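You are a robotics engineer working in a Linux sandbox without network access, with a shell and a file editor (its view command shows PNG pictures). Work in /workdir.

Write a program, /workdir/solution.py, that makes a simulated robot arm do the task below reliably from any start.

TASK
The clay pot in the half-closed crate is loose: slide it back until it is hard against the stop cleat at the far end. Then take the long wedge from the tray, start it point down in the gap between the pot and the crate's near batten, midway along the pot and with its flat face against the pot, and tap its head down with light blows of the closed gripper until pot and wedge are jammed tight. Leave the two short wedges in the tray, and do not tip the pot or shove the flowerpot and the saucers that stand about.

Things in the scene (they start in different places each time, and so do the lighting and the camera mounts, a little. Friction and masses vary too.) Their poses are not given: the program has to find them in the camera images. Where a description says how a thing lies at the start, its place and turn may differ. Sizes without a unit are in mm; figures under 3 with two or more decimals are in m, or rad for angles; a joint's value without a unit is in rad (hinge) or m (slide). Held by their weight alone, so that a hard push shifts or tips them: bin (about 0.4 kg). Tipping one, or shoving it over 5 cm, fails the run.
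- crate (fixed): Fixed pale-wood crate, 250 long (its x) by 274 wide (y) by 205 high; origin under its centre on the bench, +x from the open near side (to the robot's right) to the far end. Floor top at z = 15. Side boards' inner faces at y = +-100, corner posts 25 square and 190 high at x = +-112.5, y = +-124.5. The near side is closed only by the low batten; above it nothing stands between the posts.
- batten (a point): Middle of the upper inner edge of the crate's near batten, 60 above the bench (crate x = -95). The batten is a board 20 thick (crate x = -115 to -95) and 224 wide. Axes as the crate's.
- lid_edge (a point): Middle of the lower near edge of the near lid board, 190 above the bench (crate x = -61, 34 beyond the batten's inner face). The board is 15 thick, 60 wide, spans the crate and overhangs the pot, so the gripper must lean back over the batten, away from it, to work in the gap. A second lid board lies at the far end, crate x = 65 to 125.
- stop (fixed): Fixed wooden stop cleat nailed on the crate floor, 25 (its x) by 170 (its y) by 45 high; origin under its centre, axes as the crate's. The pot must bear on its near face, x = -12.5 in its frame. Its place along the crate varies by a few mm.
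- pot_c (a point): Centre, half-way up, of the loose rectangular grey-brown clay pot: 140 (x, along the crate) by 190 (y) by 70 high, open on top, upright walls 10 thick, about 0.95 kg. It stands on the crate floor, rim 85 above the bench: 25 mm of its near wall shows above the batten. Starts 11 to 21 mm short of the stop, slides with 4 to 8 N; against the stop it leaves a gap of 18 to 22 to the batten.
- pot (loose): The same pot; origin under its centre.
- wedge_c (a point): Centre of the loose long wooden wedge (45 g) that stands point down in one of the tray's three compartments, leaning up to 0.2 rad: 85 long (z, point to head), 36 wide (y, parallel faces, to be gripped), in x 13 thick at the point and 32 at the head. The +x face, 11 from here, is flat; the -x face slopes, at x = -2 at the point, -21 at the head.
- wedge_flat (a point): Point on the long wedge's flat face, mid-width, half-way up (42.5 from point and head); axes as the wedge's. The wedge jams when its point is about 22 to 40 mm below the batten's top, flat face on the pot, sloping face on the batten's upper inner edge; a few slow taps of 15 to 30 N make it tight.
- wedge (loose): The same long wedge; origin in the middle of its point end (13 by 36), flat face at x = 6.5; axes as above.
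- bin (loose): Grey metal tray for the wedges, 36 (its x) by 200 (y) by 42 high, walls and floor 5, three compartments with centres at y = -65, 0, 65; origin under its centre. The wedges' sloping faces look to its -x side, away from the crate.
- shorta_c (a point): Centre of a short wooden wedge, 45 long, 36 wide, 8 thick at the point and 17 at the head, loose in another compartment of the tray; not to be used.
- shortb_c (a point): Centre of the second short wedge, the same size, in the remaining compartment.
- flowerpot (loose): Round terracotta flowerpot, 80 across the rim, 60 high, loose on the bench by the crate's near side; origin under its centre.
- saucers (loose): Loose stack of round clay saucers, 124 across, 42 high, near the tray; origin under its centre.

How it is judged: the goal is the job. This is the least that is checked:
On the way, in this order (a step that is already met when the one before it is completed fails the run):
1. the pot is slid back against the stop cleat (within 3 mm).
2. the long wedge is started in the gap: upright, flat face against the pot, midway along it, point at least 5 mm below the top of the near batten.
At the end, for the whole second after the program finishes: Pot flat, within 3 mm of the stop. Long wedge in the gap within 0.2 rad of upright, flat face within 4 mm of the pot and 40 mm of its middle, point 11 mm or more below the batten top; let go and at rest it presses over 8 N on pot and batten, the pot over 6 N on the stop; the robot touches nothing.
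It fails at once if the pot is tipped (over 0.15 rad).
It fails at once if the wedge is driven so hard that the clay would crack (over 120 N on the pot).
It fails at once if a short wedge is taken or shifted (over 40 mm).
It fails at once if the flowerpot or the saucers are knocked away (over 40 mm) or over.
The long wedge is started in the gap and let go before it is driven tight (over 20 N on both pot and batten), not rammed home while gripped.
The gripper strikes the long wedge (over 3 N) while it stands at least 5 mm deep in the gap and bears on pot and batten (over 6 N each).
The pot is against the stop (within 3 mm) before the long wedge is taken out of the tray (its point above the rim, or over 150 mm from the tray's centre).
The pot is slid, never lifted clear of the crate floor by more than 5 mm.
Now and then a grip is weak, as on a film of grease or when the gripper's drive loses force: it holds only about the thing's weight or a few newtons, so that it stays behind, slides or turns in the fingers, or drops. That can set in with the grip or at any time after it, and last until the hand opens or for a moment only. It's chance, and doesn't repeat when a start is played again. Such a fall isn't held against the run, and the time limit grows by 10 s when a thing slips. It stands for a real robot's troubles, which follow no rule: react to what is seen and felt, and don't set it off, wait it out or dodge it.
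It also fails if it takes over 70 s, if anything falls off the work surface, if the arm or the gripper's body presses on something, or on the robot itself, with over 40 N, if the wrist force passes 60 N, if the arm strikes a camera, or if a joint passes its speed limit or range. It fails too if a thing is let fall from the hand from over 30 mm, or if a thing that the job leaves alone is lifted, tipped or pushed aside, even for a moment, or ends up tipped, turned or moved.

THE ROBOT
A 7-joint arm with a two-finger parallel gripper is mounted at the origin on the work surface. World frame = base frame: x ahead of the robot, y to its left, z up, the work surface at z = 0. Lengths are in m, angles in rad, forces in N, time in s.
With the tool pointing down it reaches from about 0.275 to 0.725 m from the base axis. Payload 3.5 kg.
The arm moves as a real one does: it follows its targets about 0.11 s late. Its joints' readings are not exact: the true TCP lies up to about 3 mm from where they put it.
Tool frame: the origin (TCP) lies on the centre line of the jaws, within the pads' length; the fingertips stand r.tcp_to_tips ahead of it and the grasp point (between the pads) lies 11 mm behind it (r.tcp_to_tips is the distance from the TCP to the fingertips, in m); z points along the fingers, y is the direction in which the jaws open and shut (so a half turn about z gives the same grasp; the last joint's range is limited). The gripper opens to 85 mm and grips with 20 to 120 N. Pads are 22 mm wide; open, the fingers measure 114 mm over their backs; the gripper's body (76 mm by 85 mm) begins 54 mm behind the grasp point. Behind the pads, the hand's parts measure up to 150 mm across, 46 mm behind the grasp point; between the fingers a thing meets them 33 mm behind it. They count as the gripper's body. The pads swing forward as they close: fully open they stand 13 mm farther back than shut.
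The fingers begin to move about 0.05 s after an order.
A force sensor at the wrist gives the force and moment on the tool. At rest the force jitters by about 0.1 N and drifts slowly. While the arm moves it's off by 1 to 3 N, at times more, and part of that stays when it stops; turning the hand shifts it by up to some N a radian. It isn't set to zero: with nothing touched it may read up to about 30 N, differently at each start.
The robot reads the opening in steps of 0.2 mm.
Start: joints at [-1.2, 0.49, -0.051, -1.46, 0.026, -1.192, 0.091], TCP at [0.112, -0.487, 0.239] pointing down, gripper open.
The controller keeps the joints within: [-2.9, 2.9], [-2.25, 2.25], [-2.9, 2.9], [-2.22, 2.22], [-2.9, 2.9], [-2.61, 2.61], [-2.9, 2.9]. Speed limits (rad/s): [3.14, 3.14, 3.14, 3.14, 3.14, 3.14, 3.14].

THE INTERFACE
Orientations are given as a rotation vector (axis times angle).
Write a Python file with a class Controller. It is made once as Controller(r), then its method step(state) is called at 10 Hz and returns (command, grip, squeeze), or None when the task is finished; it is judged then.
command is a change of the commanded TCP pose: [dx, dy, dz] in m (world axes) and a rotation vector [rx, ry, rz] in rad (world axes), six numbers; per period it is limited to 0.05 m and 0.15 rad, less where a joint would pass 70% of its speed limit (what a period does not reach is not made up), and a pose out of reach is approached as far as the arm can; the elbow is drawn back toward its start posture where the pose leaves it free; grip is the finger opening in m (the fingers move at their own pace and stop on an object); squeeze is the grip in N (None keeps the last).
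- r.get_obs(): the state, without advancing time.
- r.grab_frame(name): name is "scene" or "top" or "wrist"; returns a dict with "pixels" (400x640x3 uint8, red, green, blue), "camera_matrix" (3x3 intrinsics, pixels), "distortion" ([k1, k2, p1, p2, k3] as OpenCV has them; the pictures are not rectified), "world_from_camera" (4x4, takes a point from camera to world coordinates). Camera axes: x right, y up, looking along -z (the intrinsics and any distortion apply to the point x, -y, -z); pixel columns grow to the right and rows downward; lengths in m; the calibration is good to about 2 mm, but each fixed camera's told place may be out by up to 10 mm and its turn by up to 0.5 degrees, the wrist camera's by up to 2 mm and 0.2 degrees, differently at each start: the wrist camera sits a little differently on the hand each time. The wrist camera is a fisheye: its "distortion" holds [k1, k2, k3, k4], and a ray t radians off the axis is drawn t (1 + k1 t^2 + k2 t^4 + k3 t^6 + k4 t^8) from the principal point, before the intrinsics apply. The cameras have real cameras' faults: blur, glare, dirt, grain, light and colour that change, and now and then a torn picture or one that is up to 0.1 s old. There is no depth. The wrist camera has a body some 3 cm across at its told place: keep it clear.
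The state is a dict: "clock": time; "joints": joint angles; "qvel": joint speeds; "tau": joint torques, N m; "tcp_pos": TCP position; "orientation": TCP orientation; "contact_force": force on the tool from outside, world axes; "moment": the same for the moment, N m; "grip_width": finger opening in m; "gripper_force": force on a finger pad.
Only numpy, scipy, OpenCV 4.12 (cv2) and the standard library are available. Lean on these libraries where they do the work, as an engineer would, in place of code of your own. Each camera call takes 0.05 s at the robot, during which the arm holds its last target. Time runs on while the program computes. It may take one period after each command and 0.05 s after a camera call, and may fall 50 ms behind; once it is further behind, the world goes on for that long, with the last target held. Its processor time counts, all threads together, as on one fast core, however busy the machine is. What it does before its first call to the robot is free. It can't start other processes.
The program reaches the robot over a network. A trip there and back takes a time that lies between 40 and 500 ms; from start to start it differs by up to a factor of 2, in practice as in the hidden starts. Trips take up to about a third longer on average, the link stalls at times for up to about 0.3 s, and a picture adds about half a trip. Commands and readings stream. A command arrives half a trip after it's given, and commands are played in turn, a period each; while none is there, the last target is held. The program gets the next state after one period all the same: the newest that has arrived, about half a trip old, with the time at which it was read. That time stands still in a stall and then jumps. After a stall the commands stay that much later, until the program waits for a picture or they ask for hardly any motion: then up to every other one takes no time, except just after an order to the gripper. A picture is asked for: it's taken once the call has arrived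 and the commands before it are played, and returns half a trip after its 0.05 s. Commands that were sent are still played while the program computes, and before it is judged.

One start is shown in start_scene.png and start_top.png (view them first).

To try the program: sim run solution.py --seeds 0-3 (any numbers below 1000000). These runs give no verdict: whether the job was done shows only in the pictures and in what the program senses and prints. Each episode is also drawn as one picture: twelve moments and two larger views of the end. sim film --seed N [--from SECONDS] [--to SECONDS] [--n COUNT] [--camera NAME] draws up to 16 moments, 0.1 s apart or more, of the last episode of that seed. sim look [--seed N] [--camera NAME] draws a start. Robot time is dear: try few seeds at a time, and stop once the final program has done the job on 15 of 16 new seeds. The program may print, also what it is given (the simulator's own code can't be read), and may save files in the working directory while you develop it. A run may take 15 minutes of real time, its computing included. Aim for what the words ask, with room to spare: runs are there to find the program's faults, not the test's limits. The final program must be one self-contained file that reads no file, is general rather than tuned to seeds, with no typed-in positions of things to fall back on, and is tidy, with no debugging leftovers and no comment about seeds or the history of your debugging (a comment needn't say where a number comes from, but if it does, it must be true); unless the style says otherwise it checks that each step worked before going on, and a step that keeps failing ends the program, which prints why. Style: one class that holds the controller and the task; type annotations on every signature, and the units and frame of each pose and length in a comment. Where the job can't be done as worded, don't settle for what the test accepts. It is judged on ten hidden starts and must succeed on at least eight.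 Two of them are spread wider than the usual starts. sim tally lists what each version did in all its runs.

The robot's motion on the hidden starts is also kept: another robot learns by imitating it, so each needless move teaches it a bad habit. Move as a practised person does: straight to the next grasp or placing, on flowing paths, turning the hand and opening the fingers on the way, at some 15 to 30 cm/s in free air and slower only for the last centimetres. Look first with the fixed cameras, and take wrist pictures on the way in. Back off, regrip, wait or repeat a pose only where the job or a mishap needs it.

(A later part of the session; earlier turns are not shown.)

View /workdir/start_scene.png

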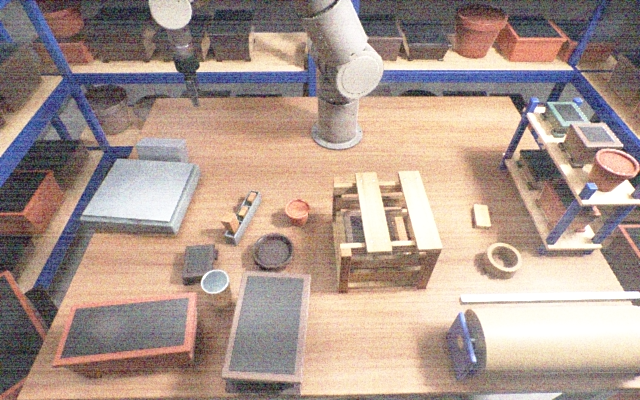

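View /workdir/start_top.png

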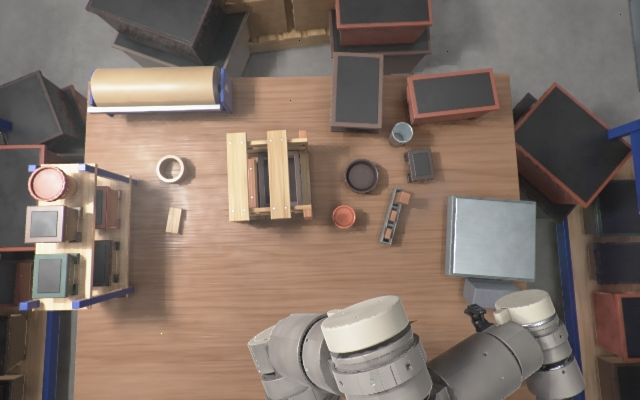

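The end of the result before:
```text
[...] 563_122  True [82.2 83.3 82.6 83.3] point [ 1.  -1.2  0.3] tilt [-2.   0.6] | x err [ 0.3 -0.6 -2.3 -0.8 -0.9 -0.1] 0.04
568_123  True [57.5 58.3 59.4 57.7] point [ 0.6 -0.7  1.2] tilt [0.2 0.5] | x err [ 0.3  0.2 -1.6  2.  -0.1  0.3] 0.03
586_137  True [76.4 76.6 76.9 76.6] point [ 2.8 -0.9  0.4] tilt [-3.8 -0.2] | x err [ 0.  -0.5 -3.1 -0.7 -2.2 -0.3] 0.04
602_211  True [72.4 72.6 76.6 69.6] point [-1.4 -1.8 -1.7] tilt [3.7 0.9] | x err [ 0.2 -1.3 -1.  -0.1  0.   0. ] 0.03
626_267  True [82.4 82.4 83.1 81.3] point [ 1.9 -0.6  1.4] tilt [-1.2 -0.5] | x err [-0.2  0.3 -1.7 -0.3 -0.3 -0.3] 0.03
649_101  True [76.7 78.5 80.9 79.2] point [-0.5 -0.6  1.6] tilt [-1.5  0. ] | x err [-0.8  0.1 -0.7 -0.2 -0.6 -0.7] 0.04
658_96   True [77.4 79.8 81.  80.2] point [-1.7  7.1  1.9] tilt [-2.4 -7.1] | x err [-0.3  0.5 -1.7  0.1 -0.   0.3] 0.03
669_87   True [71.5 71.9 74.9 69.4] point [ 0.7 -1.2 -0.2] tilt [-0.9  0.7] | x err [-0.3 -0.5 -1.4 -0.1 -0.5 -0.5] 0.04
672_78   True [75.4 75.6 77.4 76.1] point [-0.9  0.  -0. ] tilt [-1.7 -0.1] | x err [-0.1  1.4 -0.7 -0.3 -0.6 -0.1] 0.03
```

```bash
cd /workdir; awk 'length>120{print FNR": "$0}' solution.py; sim run solution.py --seeds 109-109 | grep -v printed:; sim run solution.py --seeds 200-207 | grep -vE "printed:|drawn"
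```

```text
seed 109: ran (23.94 s, 0.68 s of it while the program computed)
  peaks (forces smoothed over 0.04 s; joint_speed as a share of its limit): {'wrist_N': 24.49, 'joint_speed': 0.64}
    Done: the pot is against the stop and the wedge is tight.
seed 109 drawn, picture: /workdir/pics/film_70_109.png
1 run
seed 200: ran (22.44 s, 0.62 s of it while the program computed)
  peaks (forces smoothed over 0.04 s; joint_speed as a share of its limit): {'wrist_N': 23.85, 'joint_speed': 0.34}
    Done: the pot is against the stop and the wedge is tight.
seed 201: ran (31.26 s, 2.12 s of it while the program computed)
  peaks (forces smoothed over 0.04 s; joint_speed as a share of its limit): {'wrist_N': 25.81, 'joint_speed': 0.26}
    Done: the pot is against the stop and the wedge is tight.
seed 202: ran (22.17 s, 0.66 s of it while the program computed)
  peaks (forces smoothed over 0.04 s; joint_speed as a share of its limit): {'wrist_N': 25.04, 'joint_speed': 0.29}
    Done: the pot is against the stop and the wedge is tight.
seed 203: ran (21.13 s, 0.67 s of it while the program computed)
  peaks (forces smoothed over 0.04 s; joint_speed as a share of its limit): {'wrist_N': 24.67, 'joint_speed': 0.28}
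    Done: the pot is against the stop and the wedge is tight.
seed 204: ran (23.59 s, 0.66 s of it while the program computed)
  peaks (forces smoothed over 0.04 s; joint_speed as a share of its limit): {'wrist_N': 23.66, 'joint_speed': 0.28}
    Done: the pot is against the stop and the wedge is tight.
seed 205: ran (23.01 s, 0.7 s of it while the program computed)
  peaks (forces smoothed over 0.04 s; joint_speed as a share of its limit): {'wrist_N': 25.09, 'joint_speed': 0.19}
    Done: the pot is against the stop and the wedge is tight.
seed 206: ran (22.33 s, 0.71 s of it while the program computed)
  peaks (forces smoothed over 0.04 s; joint_speed as a share of its limit): {'wrist_N': 24.17, 'joint_speed': 0.22}
    Done: the pot is against the stop and the wedge is tight.
seed 207: ran (22.72 s, 0.65 s of it while the program computed)
  peaks (forces smoothed over 0.04 s; joint_speed as a share of its limit): {'wrist_N': 26.67, 'joint_speed': 0.22}
    Done: the pot is against the stop and the wedge is tight.
8 run
```

```bash
cd /workdir; sim run solution.py --seeds 208-215 | grep -vE "printed:|drawn" ; python3 - <<'E'
import cv2,glob,numpy as np
ims=[]
for s in range(200,216):
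    im=cv2.imread(sorted(glob.glob(f'pics/film_*_{s}.png'))[-1])[675:]
    im=cv2.resize(np.hstack([im[60:380,100:520],im[60:380,740:1120]]),None,fx=.62,fy=.62,interpolation=cv2.INTER_AREA);cv2.putText(im,str(s),(4,16),0,.6,(0,255,255),2);ims.append(im)
cv2.imwrite('dev/z.png',np.vstack([np.hstack(ims[i:i+4]) for i in range(0,16,4)]))
E
sim film --seed 201 --from 8 --to 23 --n 16 --camera wrist
```

View /workdir/dev/z.png

```text
seed 208: ran (22.86 s, 0.72 s of it while the program computed)
  peaks (forces smoothed over 0.04 s; joint_speed as a share of its limit): {'wrist_N': 26.22, 'joint_speed': 0.19}
    Done: the pot is against the stop and the wedge is tight.
seed 209: ran (25.43 s, 0.71 s of it while the program computed)
  peaks (forces smoothed over 0.04 s; joint_speed as a share of its limit): {'wrist_N': 25.49, 'joint_speed': 0.28}
    Done: the pot is against the stop and the wedge is tight.
seed 210: ran (20.88 s, 0.68 s of it while the program computed)
  peaks (forces smoothed over 0.04 s; joint_speed as a share of its limit): {'wrist_N': 25.9, 'joint_speed': 0.27}
    Done: the pot is against the stop and the wedge is tight.
seed 211: ran (21.66 s, 0.65 s of it while the program computed)
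  peaks (forces smoothed over 0.04 s; joint_speed as a share of its limit): {'wrist_N': 25.17, 'joint_speed': 0.2}
    Done: the pot is against the stop and the wedge is tight.
seed 212: ran (23.23 s, 0.67 s of it while the program computed)
  peaks (forces smoothed over 0.04 s; joint_speed as a share of its limit): {'wrist_N': 23.45, 'joint_speed': 0.22}
    Done: the pot is against the stop and the wedge is tight.
seed 213: ran (23.29 s, 0.64 s of it while the program computed)
  peaks (forces smoothed over 0.04 s; joint_speed as a share of its limit): {'wrist_N': 26.18, 'joint_speed': 0.27}
    Done: the pot is against the stop and the wedge is tight.
seed 214: ran (20.94 s, 0.62 s of it while the program computed)
  peaks (forces smoothed over 0.04 s; joint_speed as a share of its limit): {'wrist_N': 25.7, 'joint_speed': 0.21}
    Done: the pot is against the stop and the wedge is tight.
seed 215: ran (22.0 s, 0.66 s of it while the program computed)
  peaks (forces smoothed over 0.04 s; joint_speed as a share of its limit): {'wrist_N': 24.17, 'joint_speed': 0.23}
    Done: the pot is against the stop and the wedge is tight.
8 run
picture: /workdir/pics/part_3_201.png
```

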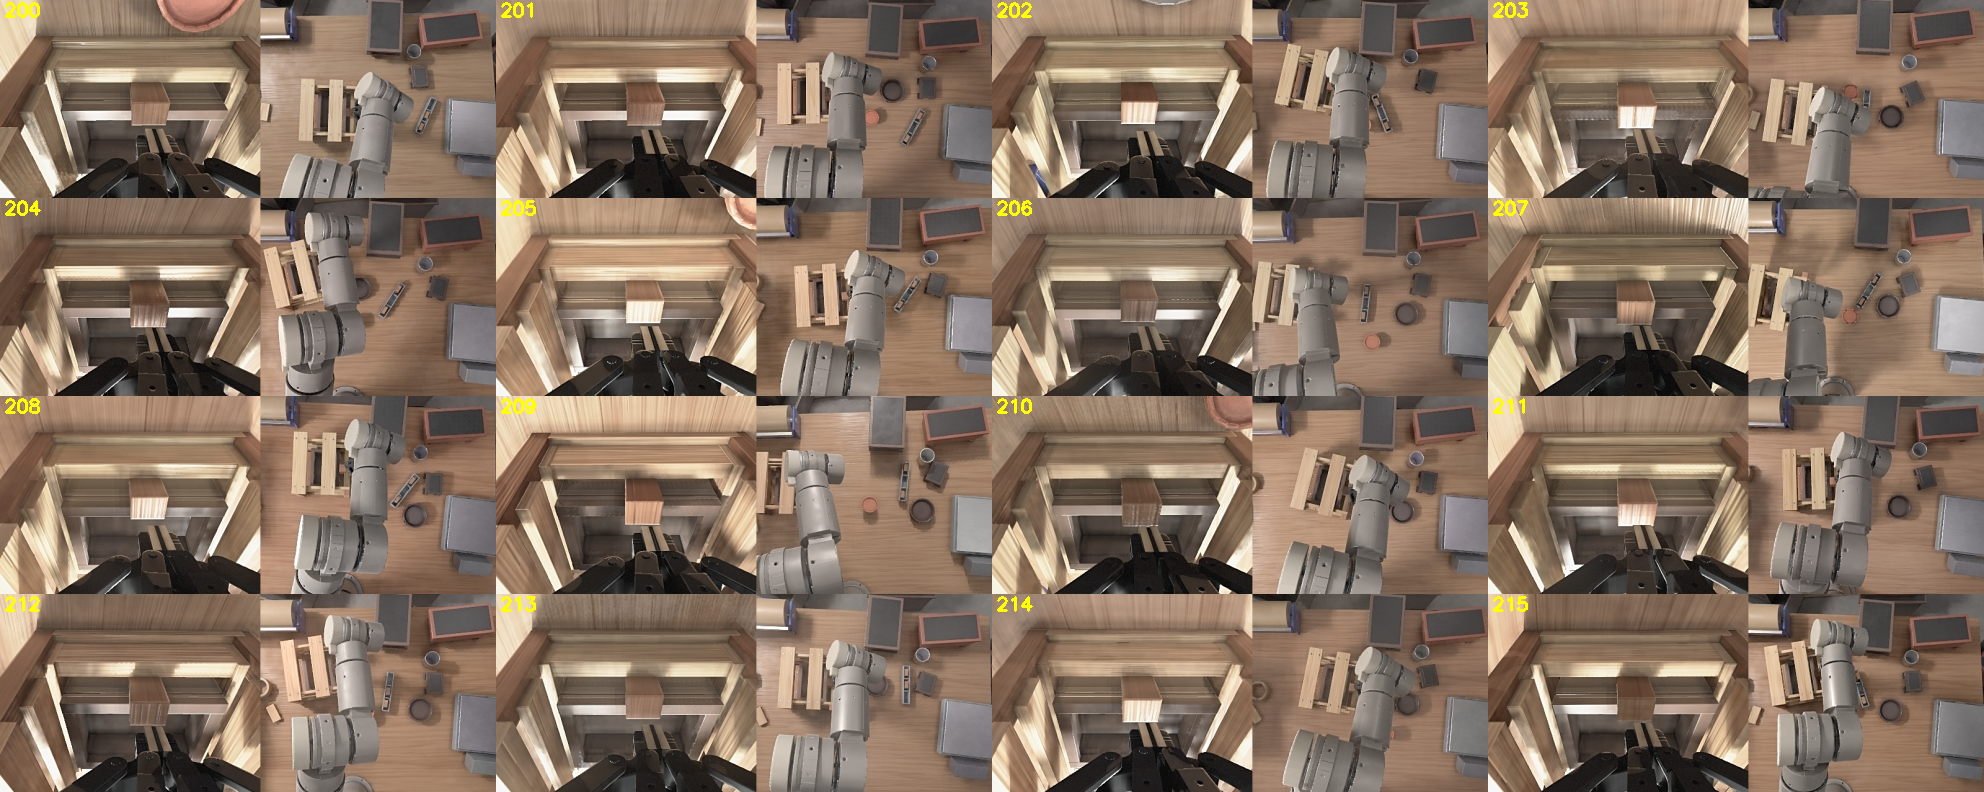

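View /workdir/pics/part_3_201.png

```bash
cd /workdir; python3 - <<'E'
import ast
t=ast.parse(open('solution.py').read());src=open('solution.py').read()
for n in ast.walk(t):
    if isinstance(n,ast.FunctionDef):
        if n.returns is None or any(a.annotation is None and a.arg!='self' for a in n.args.args): print('unannotated',n.name)
        if src.count(n.name)<2: print('unused',n.name)
print([n.name for n in t.body if isinstance(n,ast.ClassDef)],len(src.splitlines()))
E
grep -nE "print|seed|open\(" solution.py; sim tally | tail -8
```

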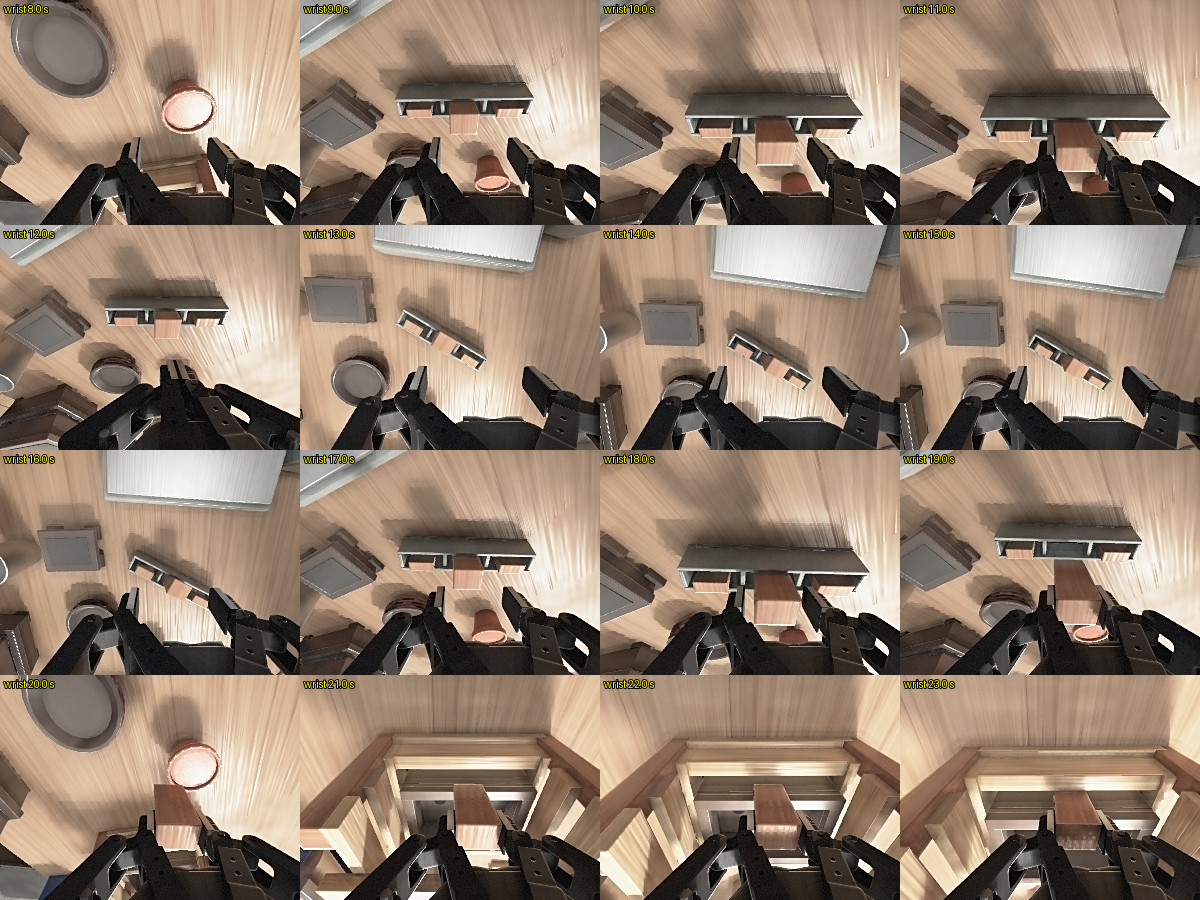

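```text
unused __init__
['Controller'] 1125
94:            print(f"Stopped: {why}.")
113:        print("Done: the pot is against the stop and the wedge is tight.")
version 8, dev/w.py: 3 runs, on seeds 5-7; peak wrist force 62 N, highest fall 64 mm, largest shift of a thing to be left alone 6 mm
version 9, dev/w.py: 2 runs, on seeds 5-6; peak wrist force 46 N, highest fall 31 mm, largest shift of a thing to be left alone 1 mm
version 10, dev/w.py: 4 runs, on seeds 17-20; peak wrist force 26 N, highest fall 4 mm, largest shift of a thing to be left alone 3 mm
version 11, dev/w.py: 3 runs, on seeds 8,10-11; peak wrist force 26 N, highest fall 71 mm, largest shift of a thing to be left alone 1 mm
version 12, dev/w.py: 1 runs, on seeds 18; peak wrist force 27 N, highest fall 5 mm, largest shift of a thing to be left alone 3 mm
version 13, solution.py: 16 runs, on seeds 100-115; peak wrist force 52 N, highest fall 5 mm, largest shift of a thing to be left alone 9 mm
version 14, dev/w.py: 1 runs, on seeds 109; peak wrist force 51 N, highest fall 2 mm, largest shift of a thing to be left alone 0 mm
version 15, solution.py as it stands: 17 runs, on seeds 109,200-215; peak wrist force 27 N, highest fall 5 mm, largest shift of a thing to be left alone 8 mm
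```

```bash
cd /workdir && sim tally | tail -40; ls; ls dev | head -80; sim --help 2>&1 | head -30
```

```text
versions 1-3: 20 runs
version 4, dev/w.py: 3 runs, on seeds 1-3; peak wrist force 26 N, highest fall 4 mm, largest shift of a thing to be left alone 8 mm
version 5, dev/w.py: 4 runs, on seeds 2-5; peak wrist force 61 N, highest fall 4 mm, largest shift of a thing to be left alone 8 mm
version 6, dev/w.py: 8 runs, on seeds 5-12; peak wrist force 8 N, highest fall 71 mm, largest shift of a thing to be left alone 10 mm
version 7, dev/w.py: 4 runs, on seeds 13-16; peak wrist force 27 N, highest fall 3 mm, largest shift of a thing to be left alone 1 mm
version 8, dev/w.py: 3 runs, on seeds 5-7; peak wrist force 62 N, highest fall 64 mm, largest shift of a thing to be left alone 6 mm
version 9, dev/w.py: 2 runs, on seeds 5-6; peak wrist force 46 N, highest fall 31 mm, largest shift of a thing to be left alone 1 mm
version 10, dev/w.py: 4 runs, on seeds 17-20; peak wrist force 26 N, highest fall 4 mm, largest shift of a thing to be left alone 3 mm
version 11, dev/w.py: 3 runs, on seeds 8,10-11; peak wrist force 26 N, highest fall 71 mm, largest shift of a thing to be left alone 1 mm
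version 12, dev/w.py: 1 runs, on seeds 18; peak wrist force 27 N, highest fall 5 mm, largest shift of a thing to be left alone 3 mm
version 13, solution.py: 16 runs, on seeds 100-115; peak wrist force 52 N, highest fall 5 mm, largest shift of a thing to be left alone 9 mm
version 14, dev/w.py: 1 runs, on seeds 109; peak wrist force 51 N, highest fall 2 mm, largest shift of a thing to be left alone 0 mm
version 15, solution.py as it stands: 17 runs, on seeds 109,200-215; peak wrist force 27 N, highest fall 5 mm, largest shift of a thing to be left alone 8 mm
dev
pics
solution.py
start_scene.png
start_top.png
cap.py
data
drop.py
drops
e1
e1.py
ed.py
go.sh
k.py
k2.py
m_scene.png
m_top.png
mont.py
p1.py
p10.py
p11.py
p12.py
p2.py
p3.py
p4.py
p5.py
p6.py
p7.py
p8.py
p9.py
pull.py
runs
s1.py
show.py
st.py
st2.py
stage.py
t.py
t2.py
t3.py
t4.py
t5.py
t6.py
t7.py
v0.py
v1.py
v2.py
v_prev.py
w.py
wrap.py
z.png
z.py
z2.py
usage: sim [-h] {run,look,film,tally} ...

positional arguments:
  {run,look,film,tally}

options:
  -h, --help            show this help message and exit
```

```bash
cd /workdir && sim film --help; sim film --seed 200 --n 2 --camera top; ls -t pics | head; python3 -c "
import cv2,glob,os
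f=max(glob.glob('pics/*'),key=os.path.getmtime);print(f,cv2.imread(f).shape)"
```

```text
usage: sim film [-h] [--seed SEED] [--from START] [--to STOP] [--n N]
                [--camera CAMERA]

options:
  -h, --help       show this help message and exit
  --seed SEED
  --from START
  --to STOP
  --n N
  --camera CAMERA
picture: /workdir/pics/part_4_200.png
part_4_200.png
part_3_201.png
film_86_215.png
film_86_214.png
film_86_213.png
film_86_212.png
film_86_211.png
film_86_210.png
film_86_209.png
film_86_208.png
pics/part_4_200.png (450, 1200, 3)
```

```bash
cd /workdir && for s in $(seq 201 215) 109; do sim film --seed $s --n 2 --camera top; done; ls pics/part_*_20[0-9].png
```

View /workdir/pics/part_4_200.png

```text
picture: /workdir/pics/part_5_201.png
picture: /workdir/pics/part_6_202.png
picture: /workdir/pics/part_7_203.png
picture: /workdir/pics/part_8_204.png
picture: /workdir/pics/part_9_205.png
picture: /workdir/pics/part_10_206.png
picture: /workdir/pics/part_11_207.png
picture: /workdir/pics/part_12_208.png
picture: /workdir/pics/part_13_209.png
picture: /workdir/pics/part_14_210.png
picture: /workdir/pics/part_15_211.png
picture: /workdir/pics/part_16_212.png
picture: /workdir/pics/part_17_213.png
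picture: /workdir/pics/part_18_214.png
picture: /workdir/pics/part_19_215.png
picture: /workdir/pics/part_20_109.png
pics/part_10_206.png
pics/part_11_207.png
pics/part_12_208.png
pics/part_13_209.png
pics/part_3_201.png
pics/part_4_200.png
pics/part_5_201.png
pics/part_6_202.png
pics/part_7_203.png
pics/part_8_204.png
pics/part_9_205.png
```

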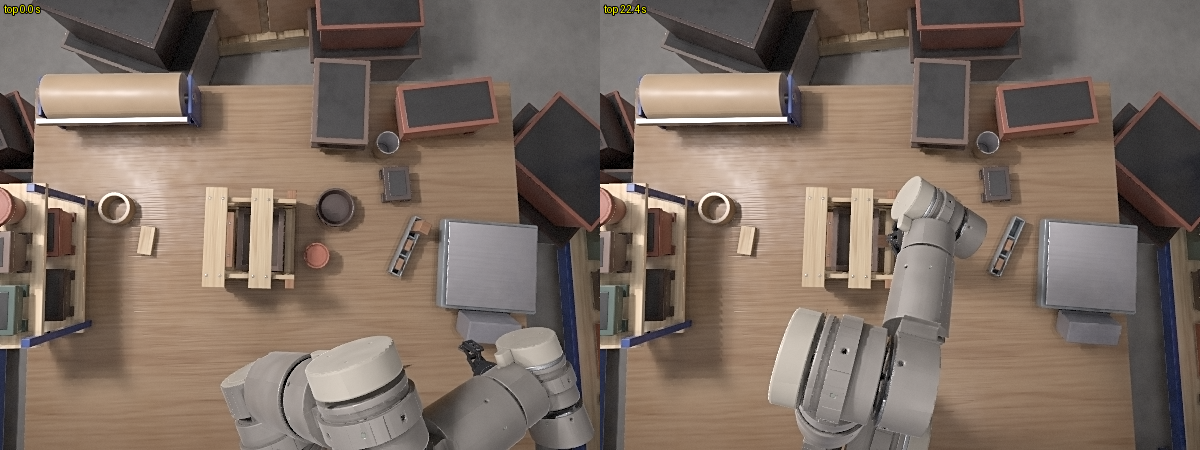

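```bash
cd /workdir && cat > dev/diff.py <<'E'
import cv2,glob,numpy as np,re
fs=[f'pics/part_{4+i}_{200+i}.png' for i in range(16)]+['pics/part_20_109.png']
T=[]
for f in fs:
    im=cv2.imread(f);a,b=im[:,:600],im[:,600:]
    c=lambda x:cv2.resize(x[150:340,290:480],None,fx=1.6,fy=1.6,interpolation=cv2.INTER_CUBIC)
    g=lambda x:cv2.cvtColor(c(x),cv2.COLOR_BGR2GRAY)
    t=np.hstack([c(a),np.dstack([g(b),g(b),g(a)])])
    cv2.putText(t,f[-7:-4],(3,15),0,.5,(0,255,255),1);T.append(t)
T.append(np.zeros_like(T[0]))
for k in range(2):
    cv2.imwrite(f'dev/d{k}.png',np.vstack([np.hstack(T[9*k+3*i:9*k+3*i+3]) for i in range(3)]))
E
python3 dev/diff.py
```

View /workdir/dev/d0.png

View /workdir/dev/d1.png

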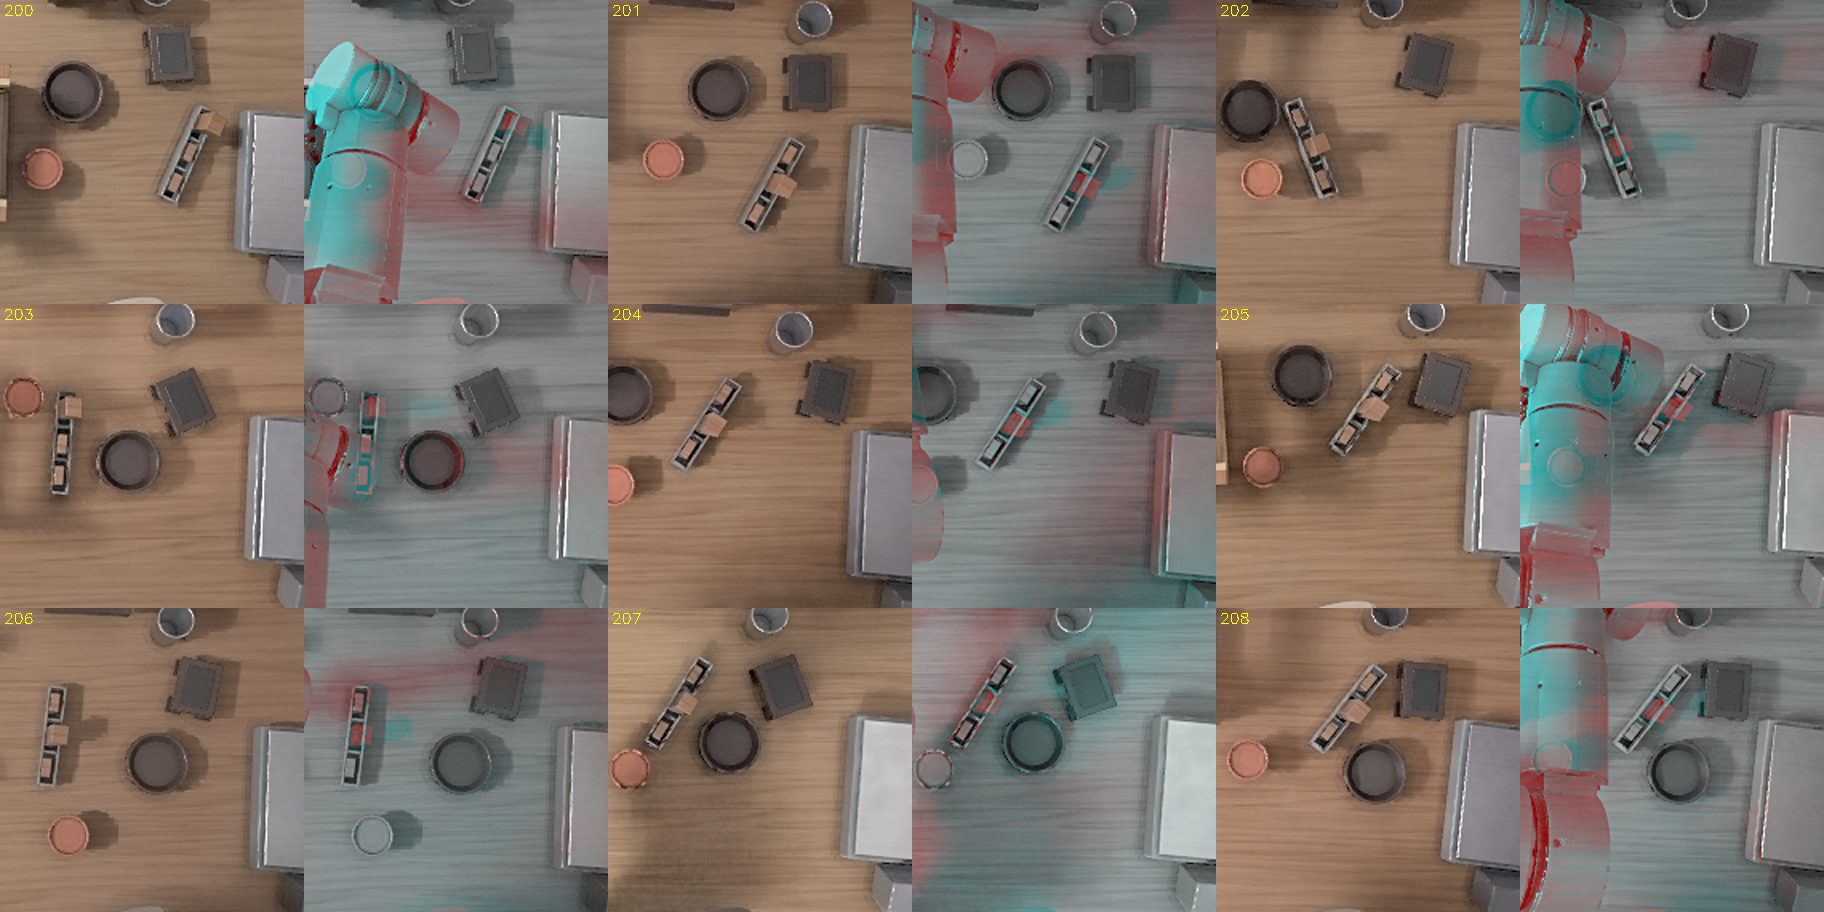

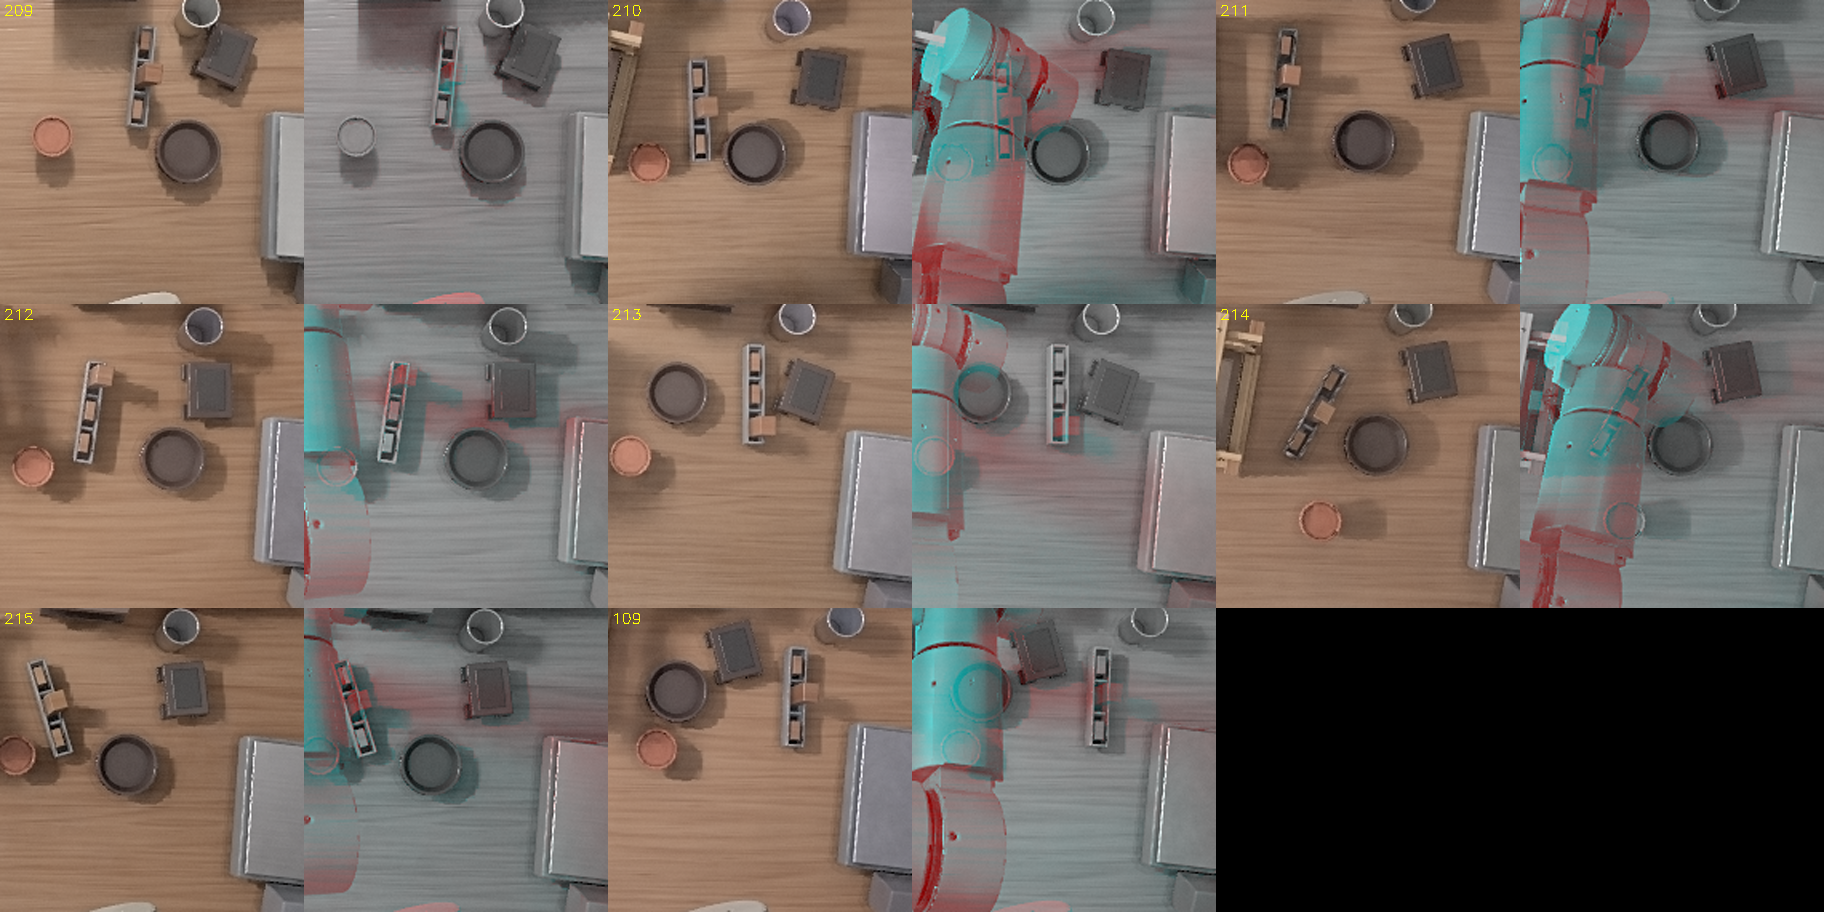

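```bash
cd /workdir && for s in 203 210 211 214; do sim film --seed $s --n 2 --camera scene; done; python3 - <<'E'
import cv2,glob,numpy as np,os
R=[]
for f,(x,y) in [('pics/part_7_203.png',(330,240)),('pics/part_11_207.png',(335,210))]:
    im=cv2.imread(f)
    R.append(np.hstack([cv2.resize(im[y-45:y+45,x-35+o:x+55+o],None,fx=5,fy=5,interpolation=cv2.INTER_CUBIC) for o in(0,600)]))
cv2.imwrite('dev/z.png',np.hstack(R))
fs=sorted(glob.glob('pics/part_*'),key=os.path.getmtime)[-4:]
T=[]
for f in fs:
    im=cv2.imread(f);a,b=[cv2.cvtColor(x,cv2.COLOR_BGR2GRAY) for x in(im[:,:600],im[:,600:])]
    T.append(cv2.resize(np.dstack([b,b,a]),None,fx=1.5,fy=1.5,interpolation=cv2.INTER_CUBIC))
cv2.imwrite('dev/d0.png',np.vstack([np.hstack(T[:2]),np.hstack(T[2:])]))
E
```

View /workdir/dev/z.png

View /workdir/dev/d0.png

```text
picture: /workdir/pics/part_21_203.png
picture: /workdir/pics/part_22_210.png
picture: /workdir/pics/part_23_211.png
picture: /workdir/pics/part_24_214.png
```

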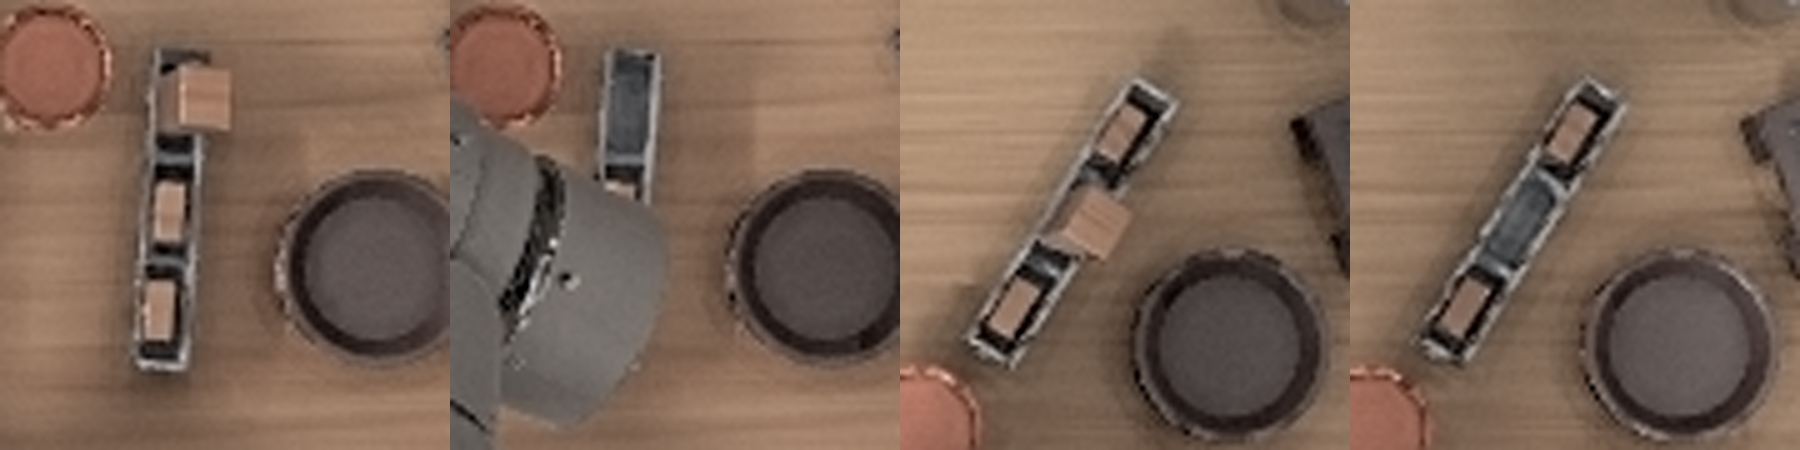

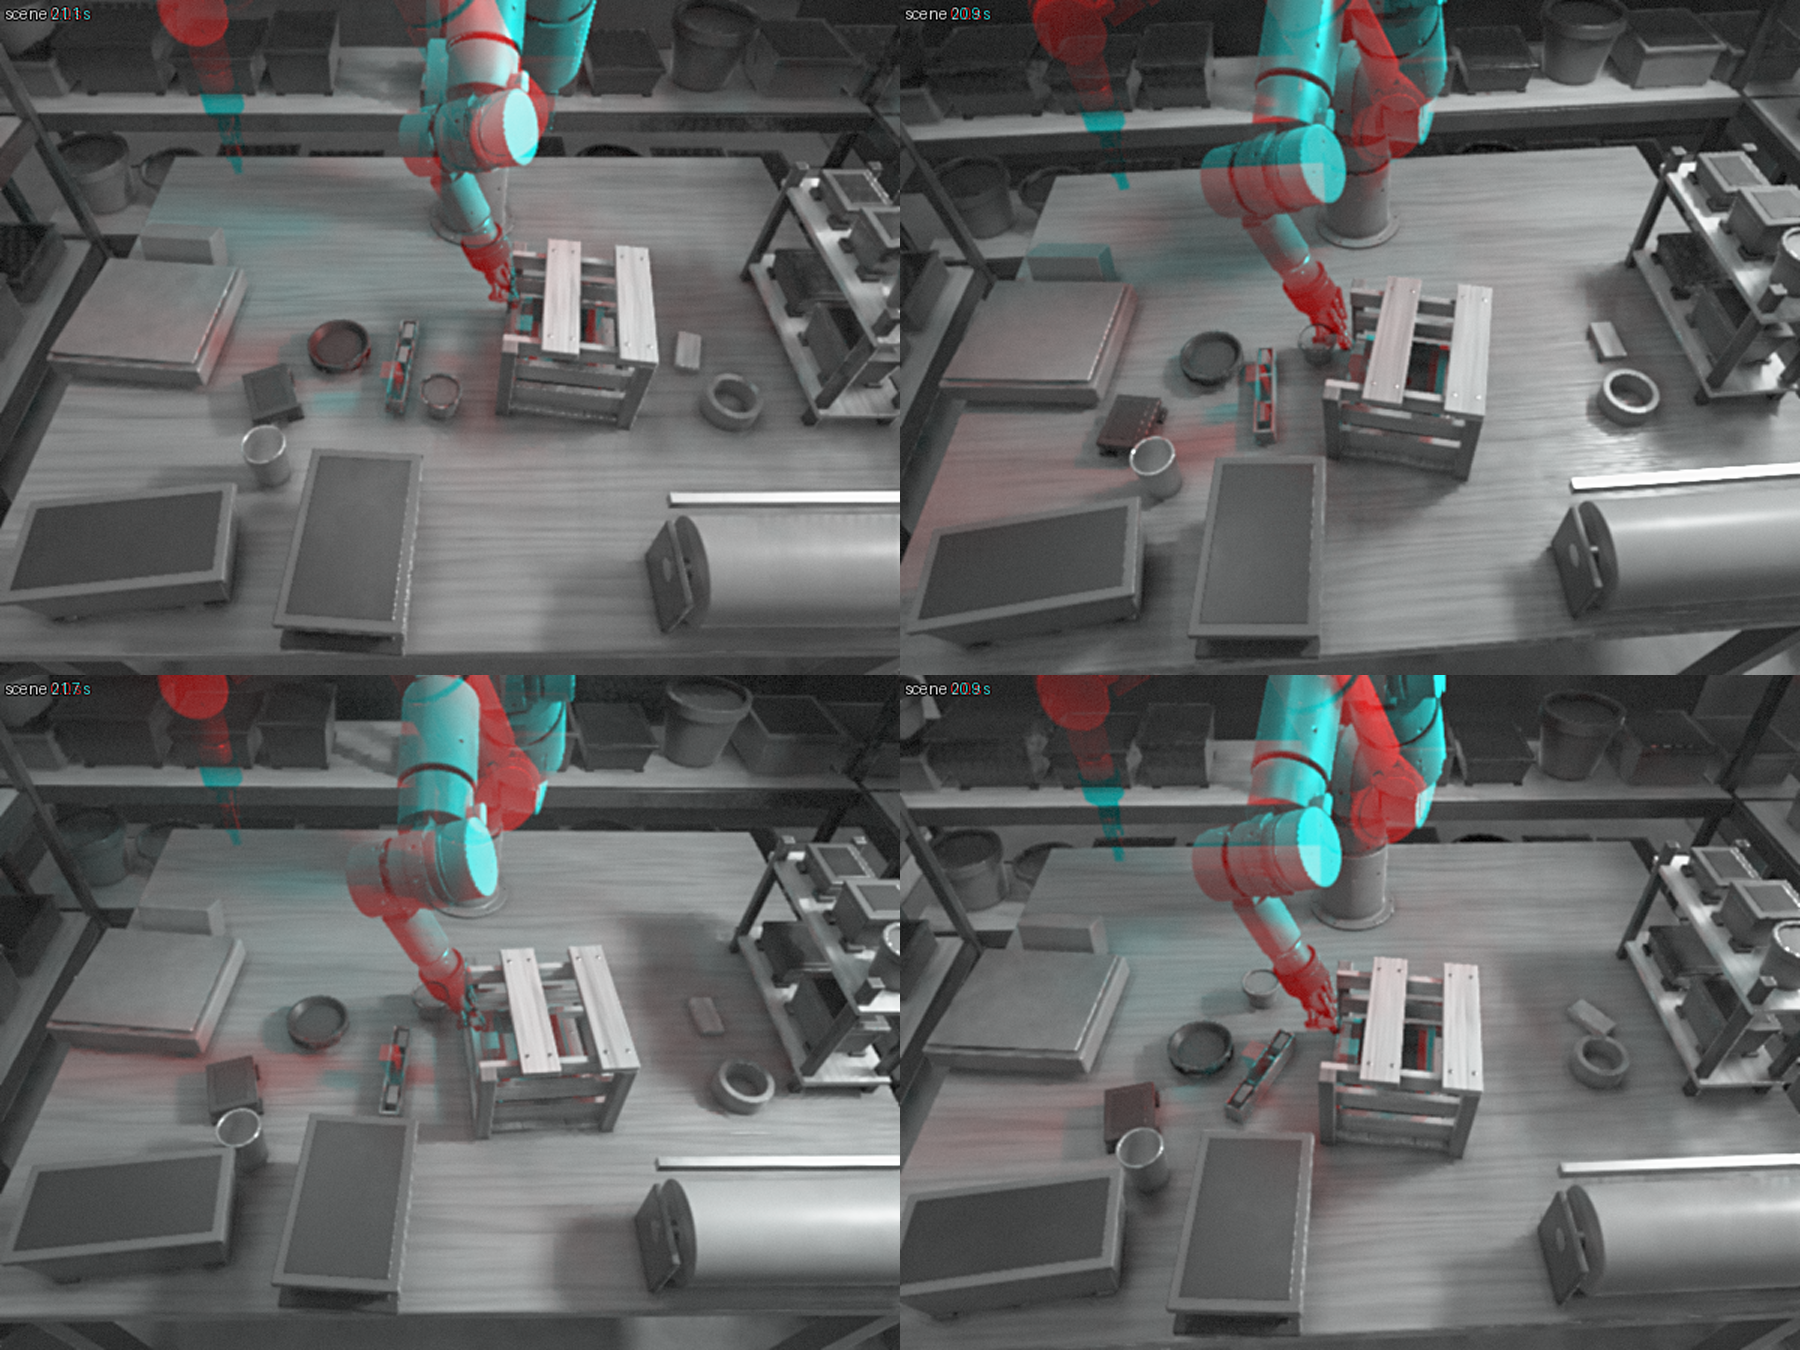

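```bash
cd /workdir && cat > dev/idle.py <<'E'
class Controller:
    def __init__(self, r): pass
    def step(self, s):
        return None if s["clock"] > 5 else ([0]*6, 0.085, None)
E
sim run dev/idle.py --seeds 2-3; sim tally | tail -3
```

```text
seed 2: ran (6.42 s)
  peaks (forces smoothed over 0.04 s; joint_speed as a share of its limit): {'wrist_N': 0.06, 'joint_speed': 0.0}
seed 3: ran (6.44 s)
  peaks (forces smoothed over 0.04 s; joint_speed as a share of its limit): {'wrist_N': 0.06, 'joint_speed': 0.0}
seed 2 drawn, picture: /workdir/pics/film_88_2.png
seed 3 drawn, picture: /workdir/pics/film_88_3.png
2 run
version 14, dev/w.py: 1 runs, on seeds 109; peak wrist force 51 N, highest fall 2 mm, largest shift of a thing to be left alone 0 mm
version 15, solution.py as it stands: 17 runs, on seeds 109,200-215; peak wrist force 27 N, highest fall 5 mm, largest shift of a thing to be left alone 8 mm
version 16, dev/idle.py: 2 runs, on seeds 2-3; peak wrist force 0 N, highest fall 0 mm, largest shift of a thing to be left alone 0 mm
```

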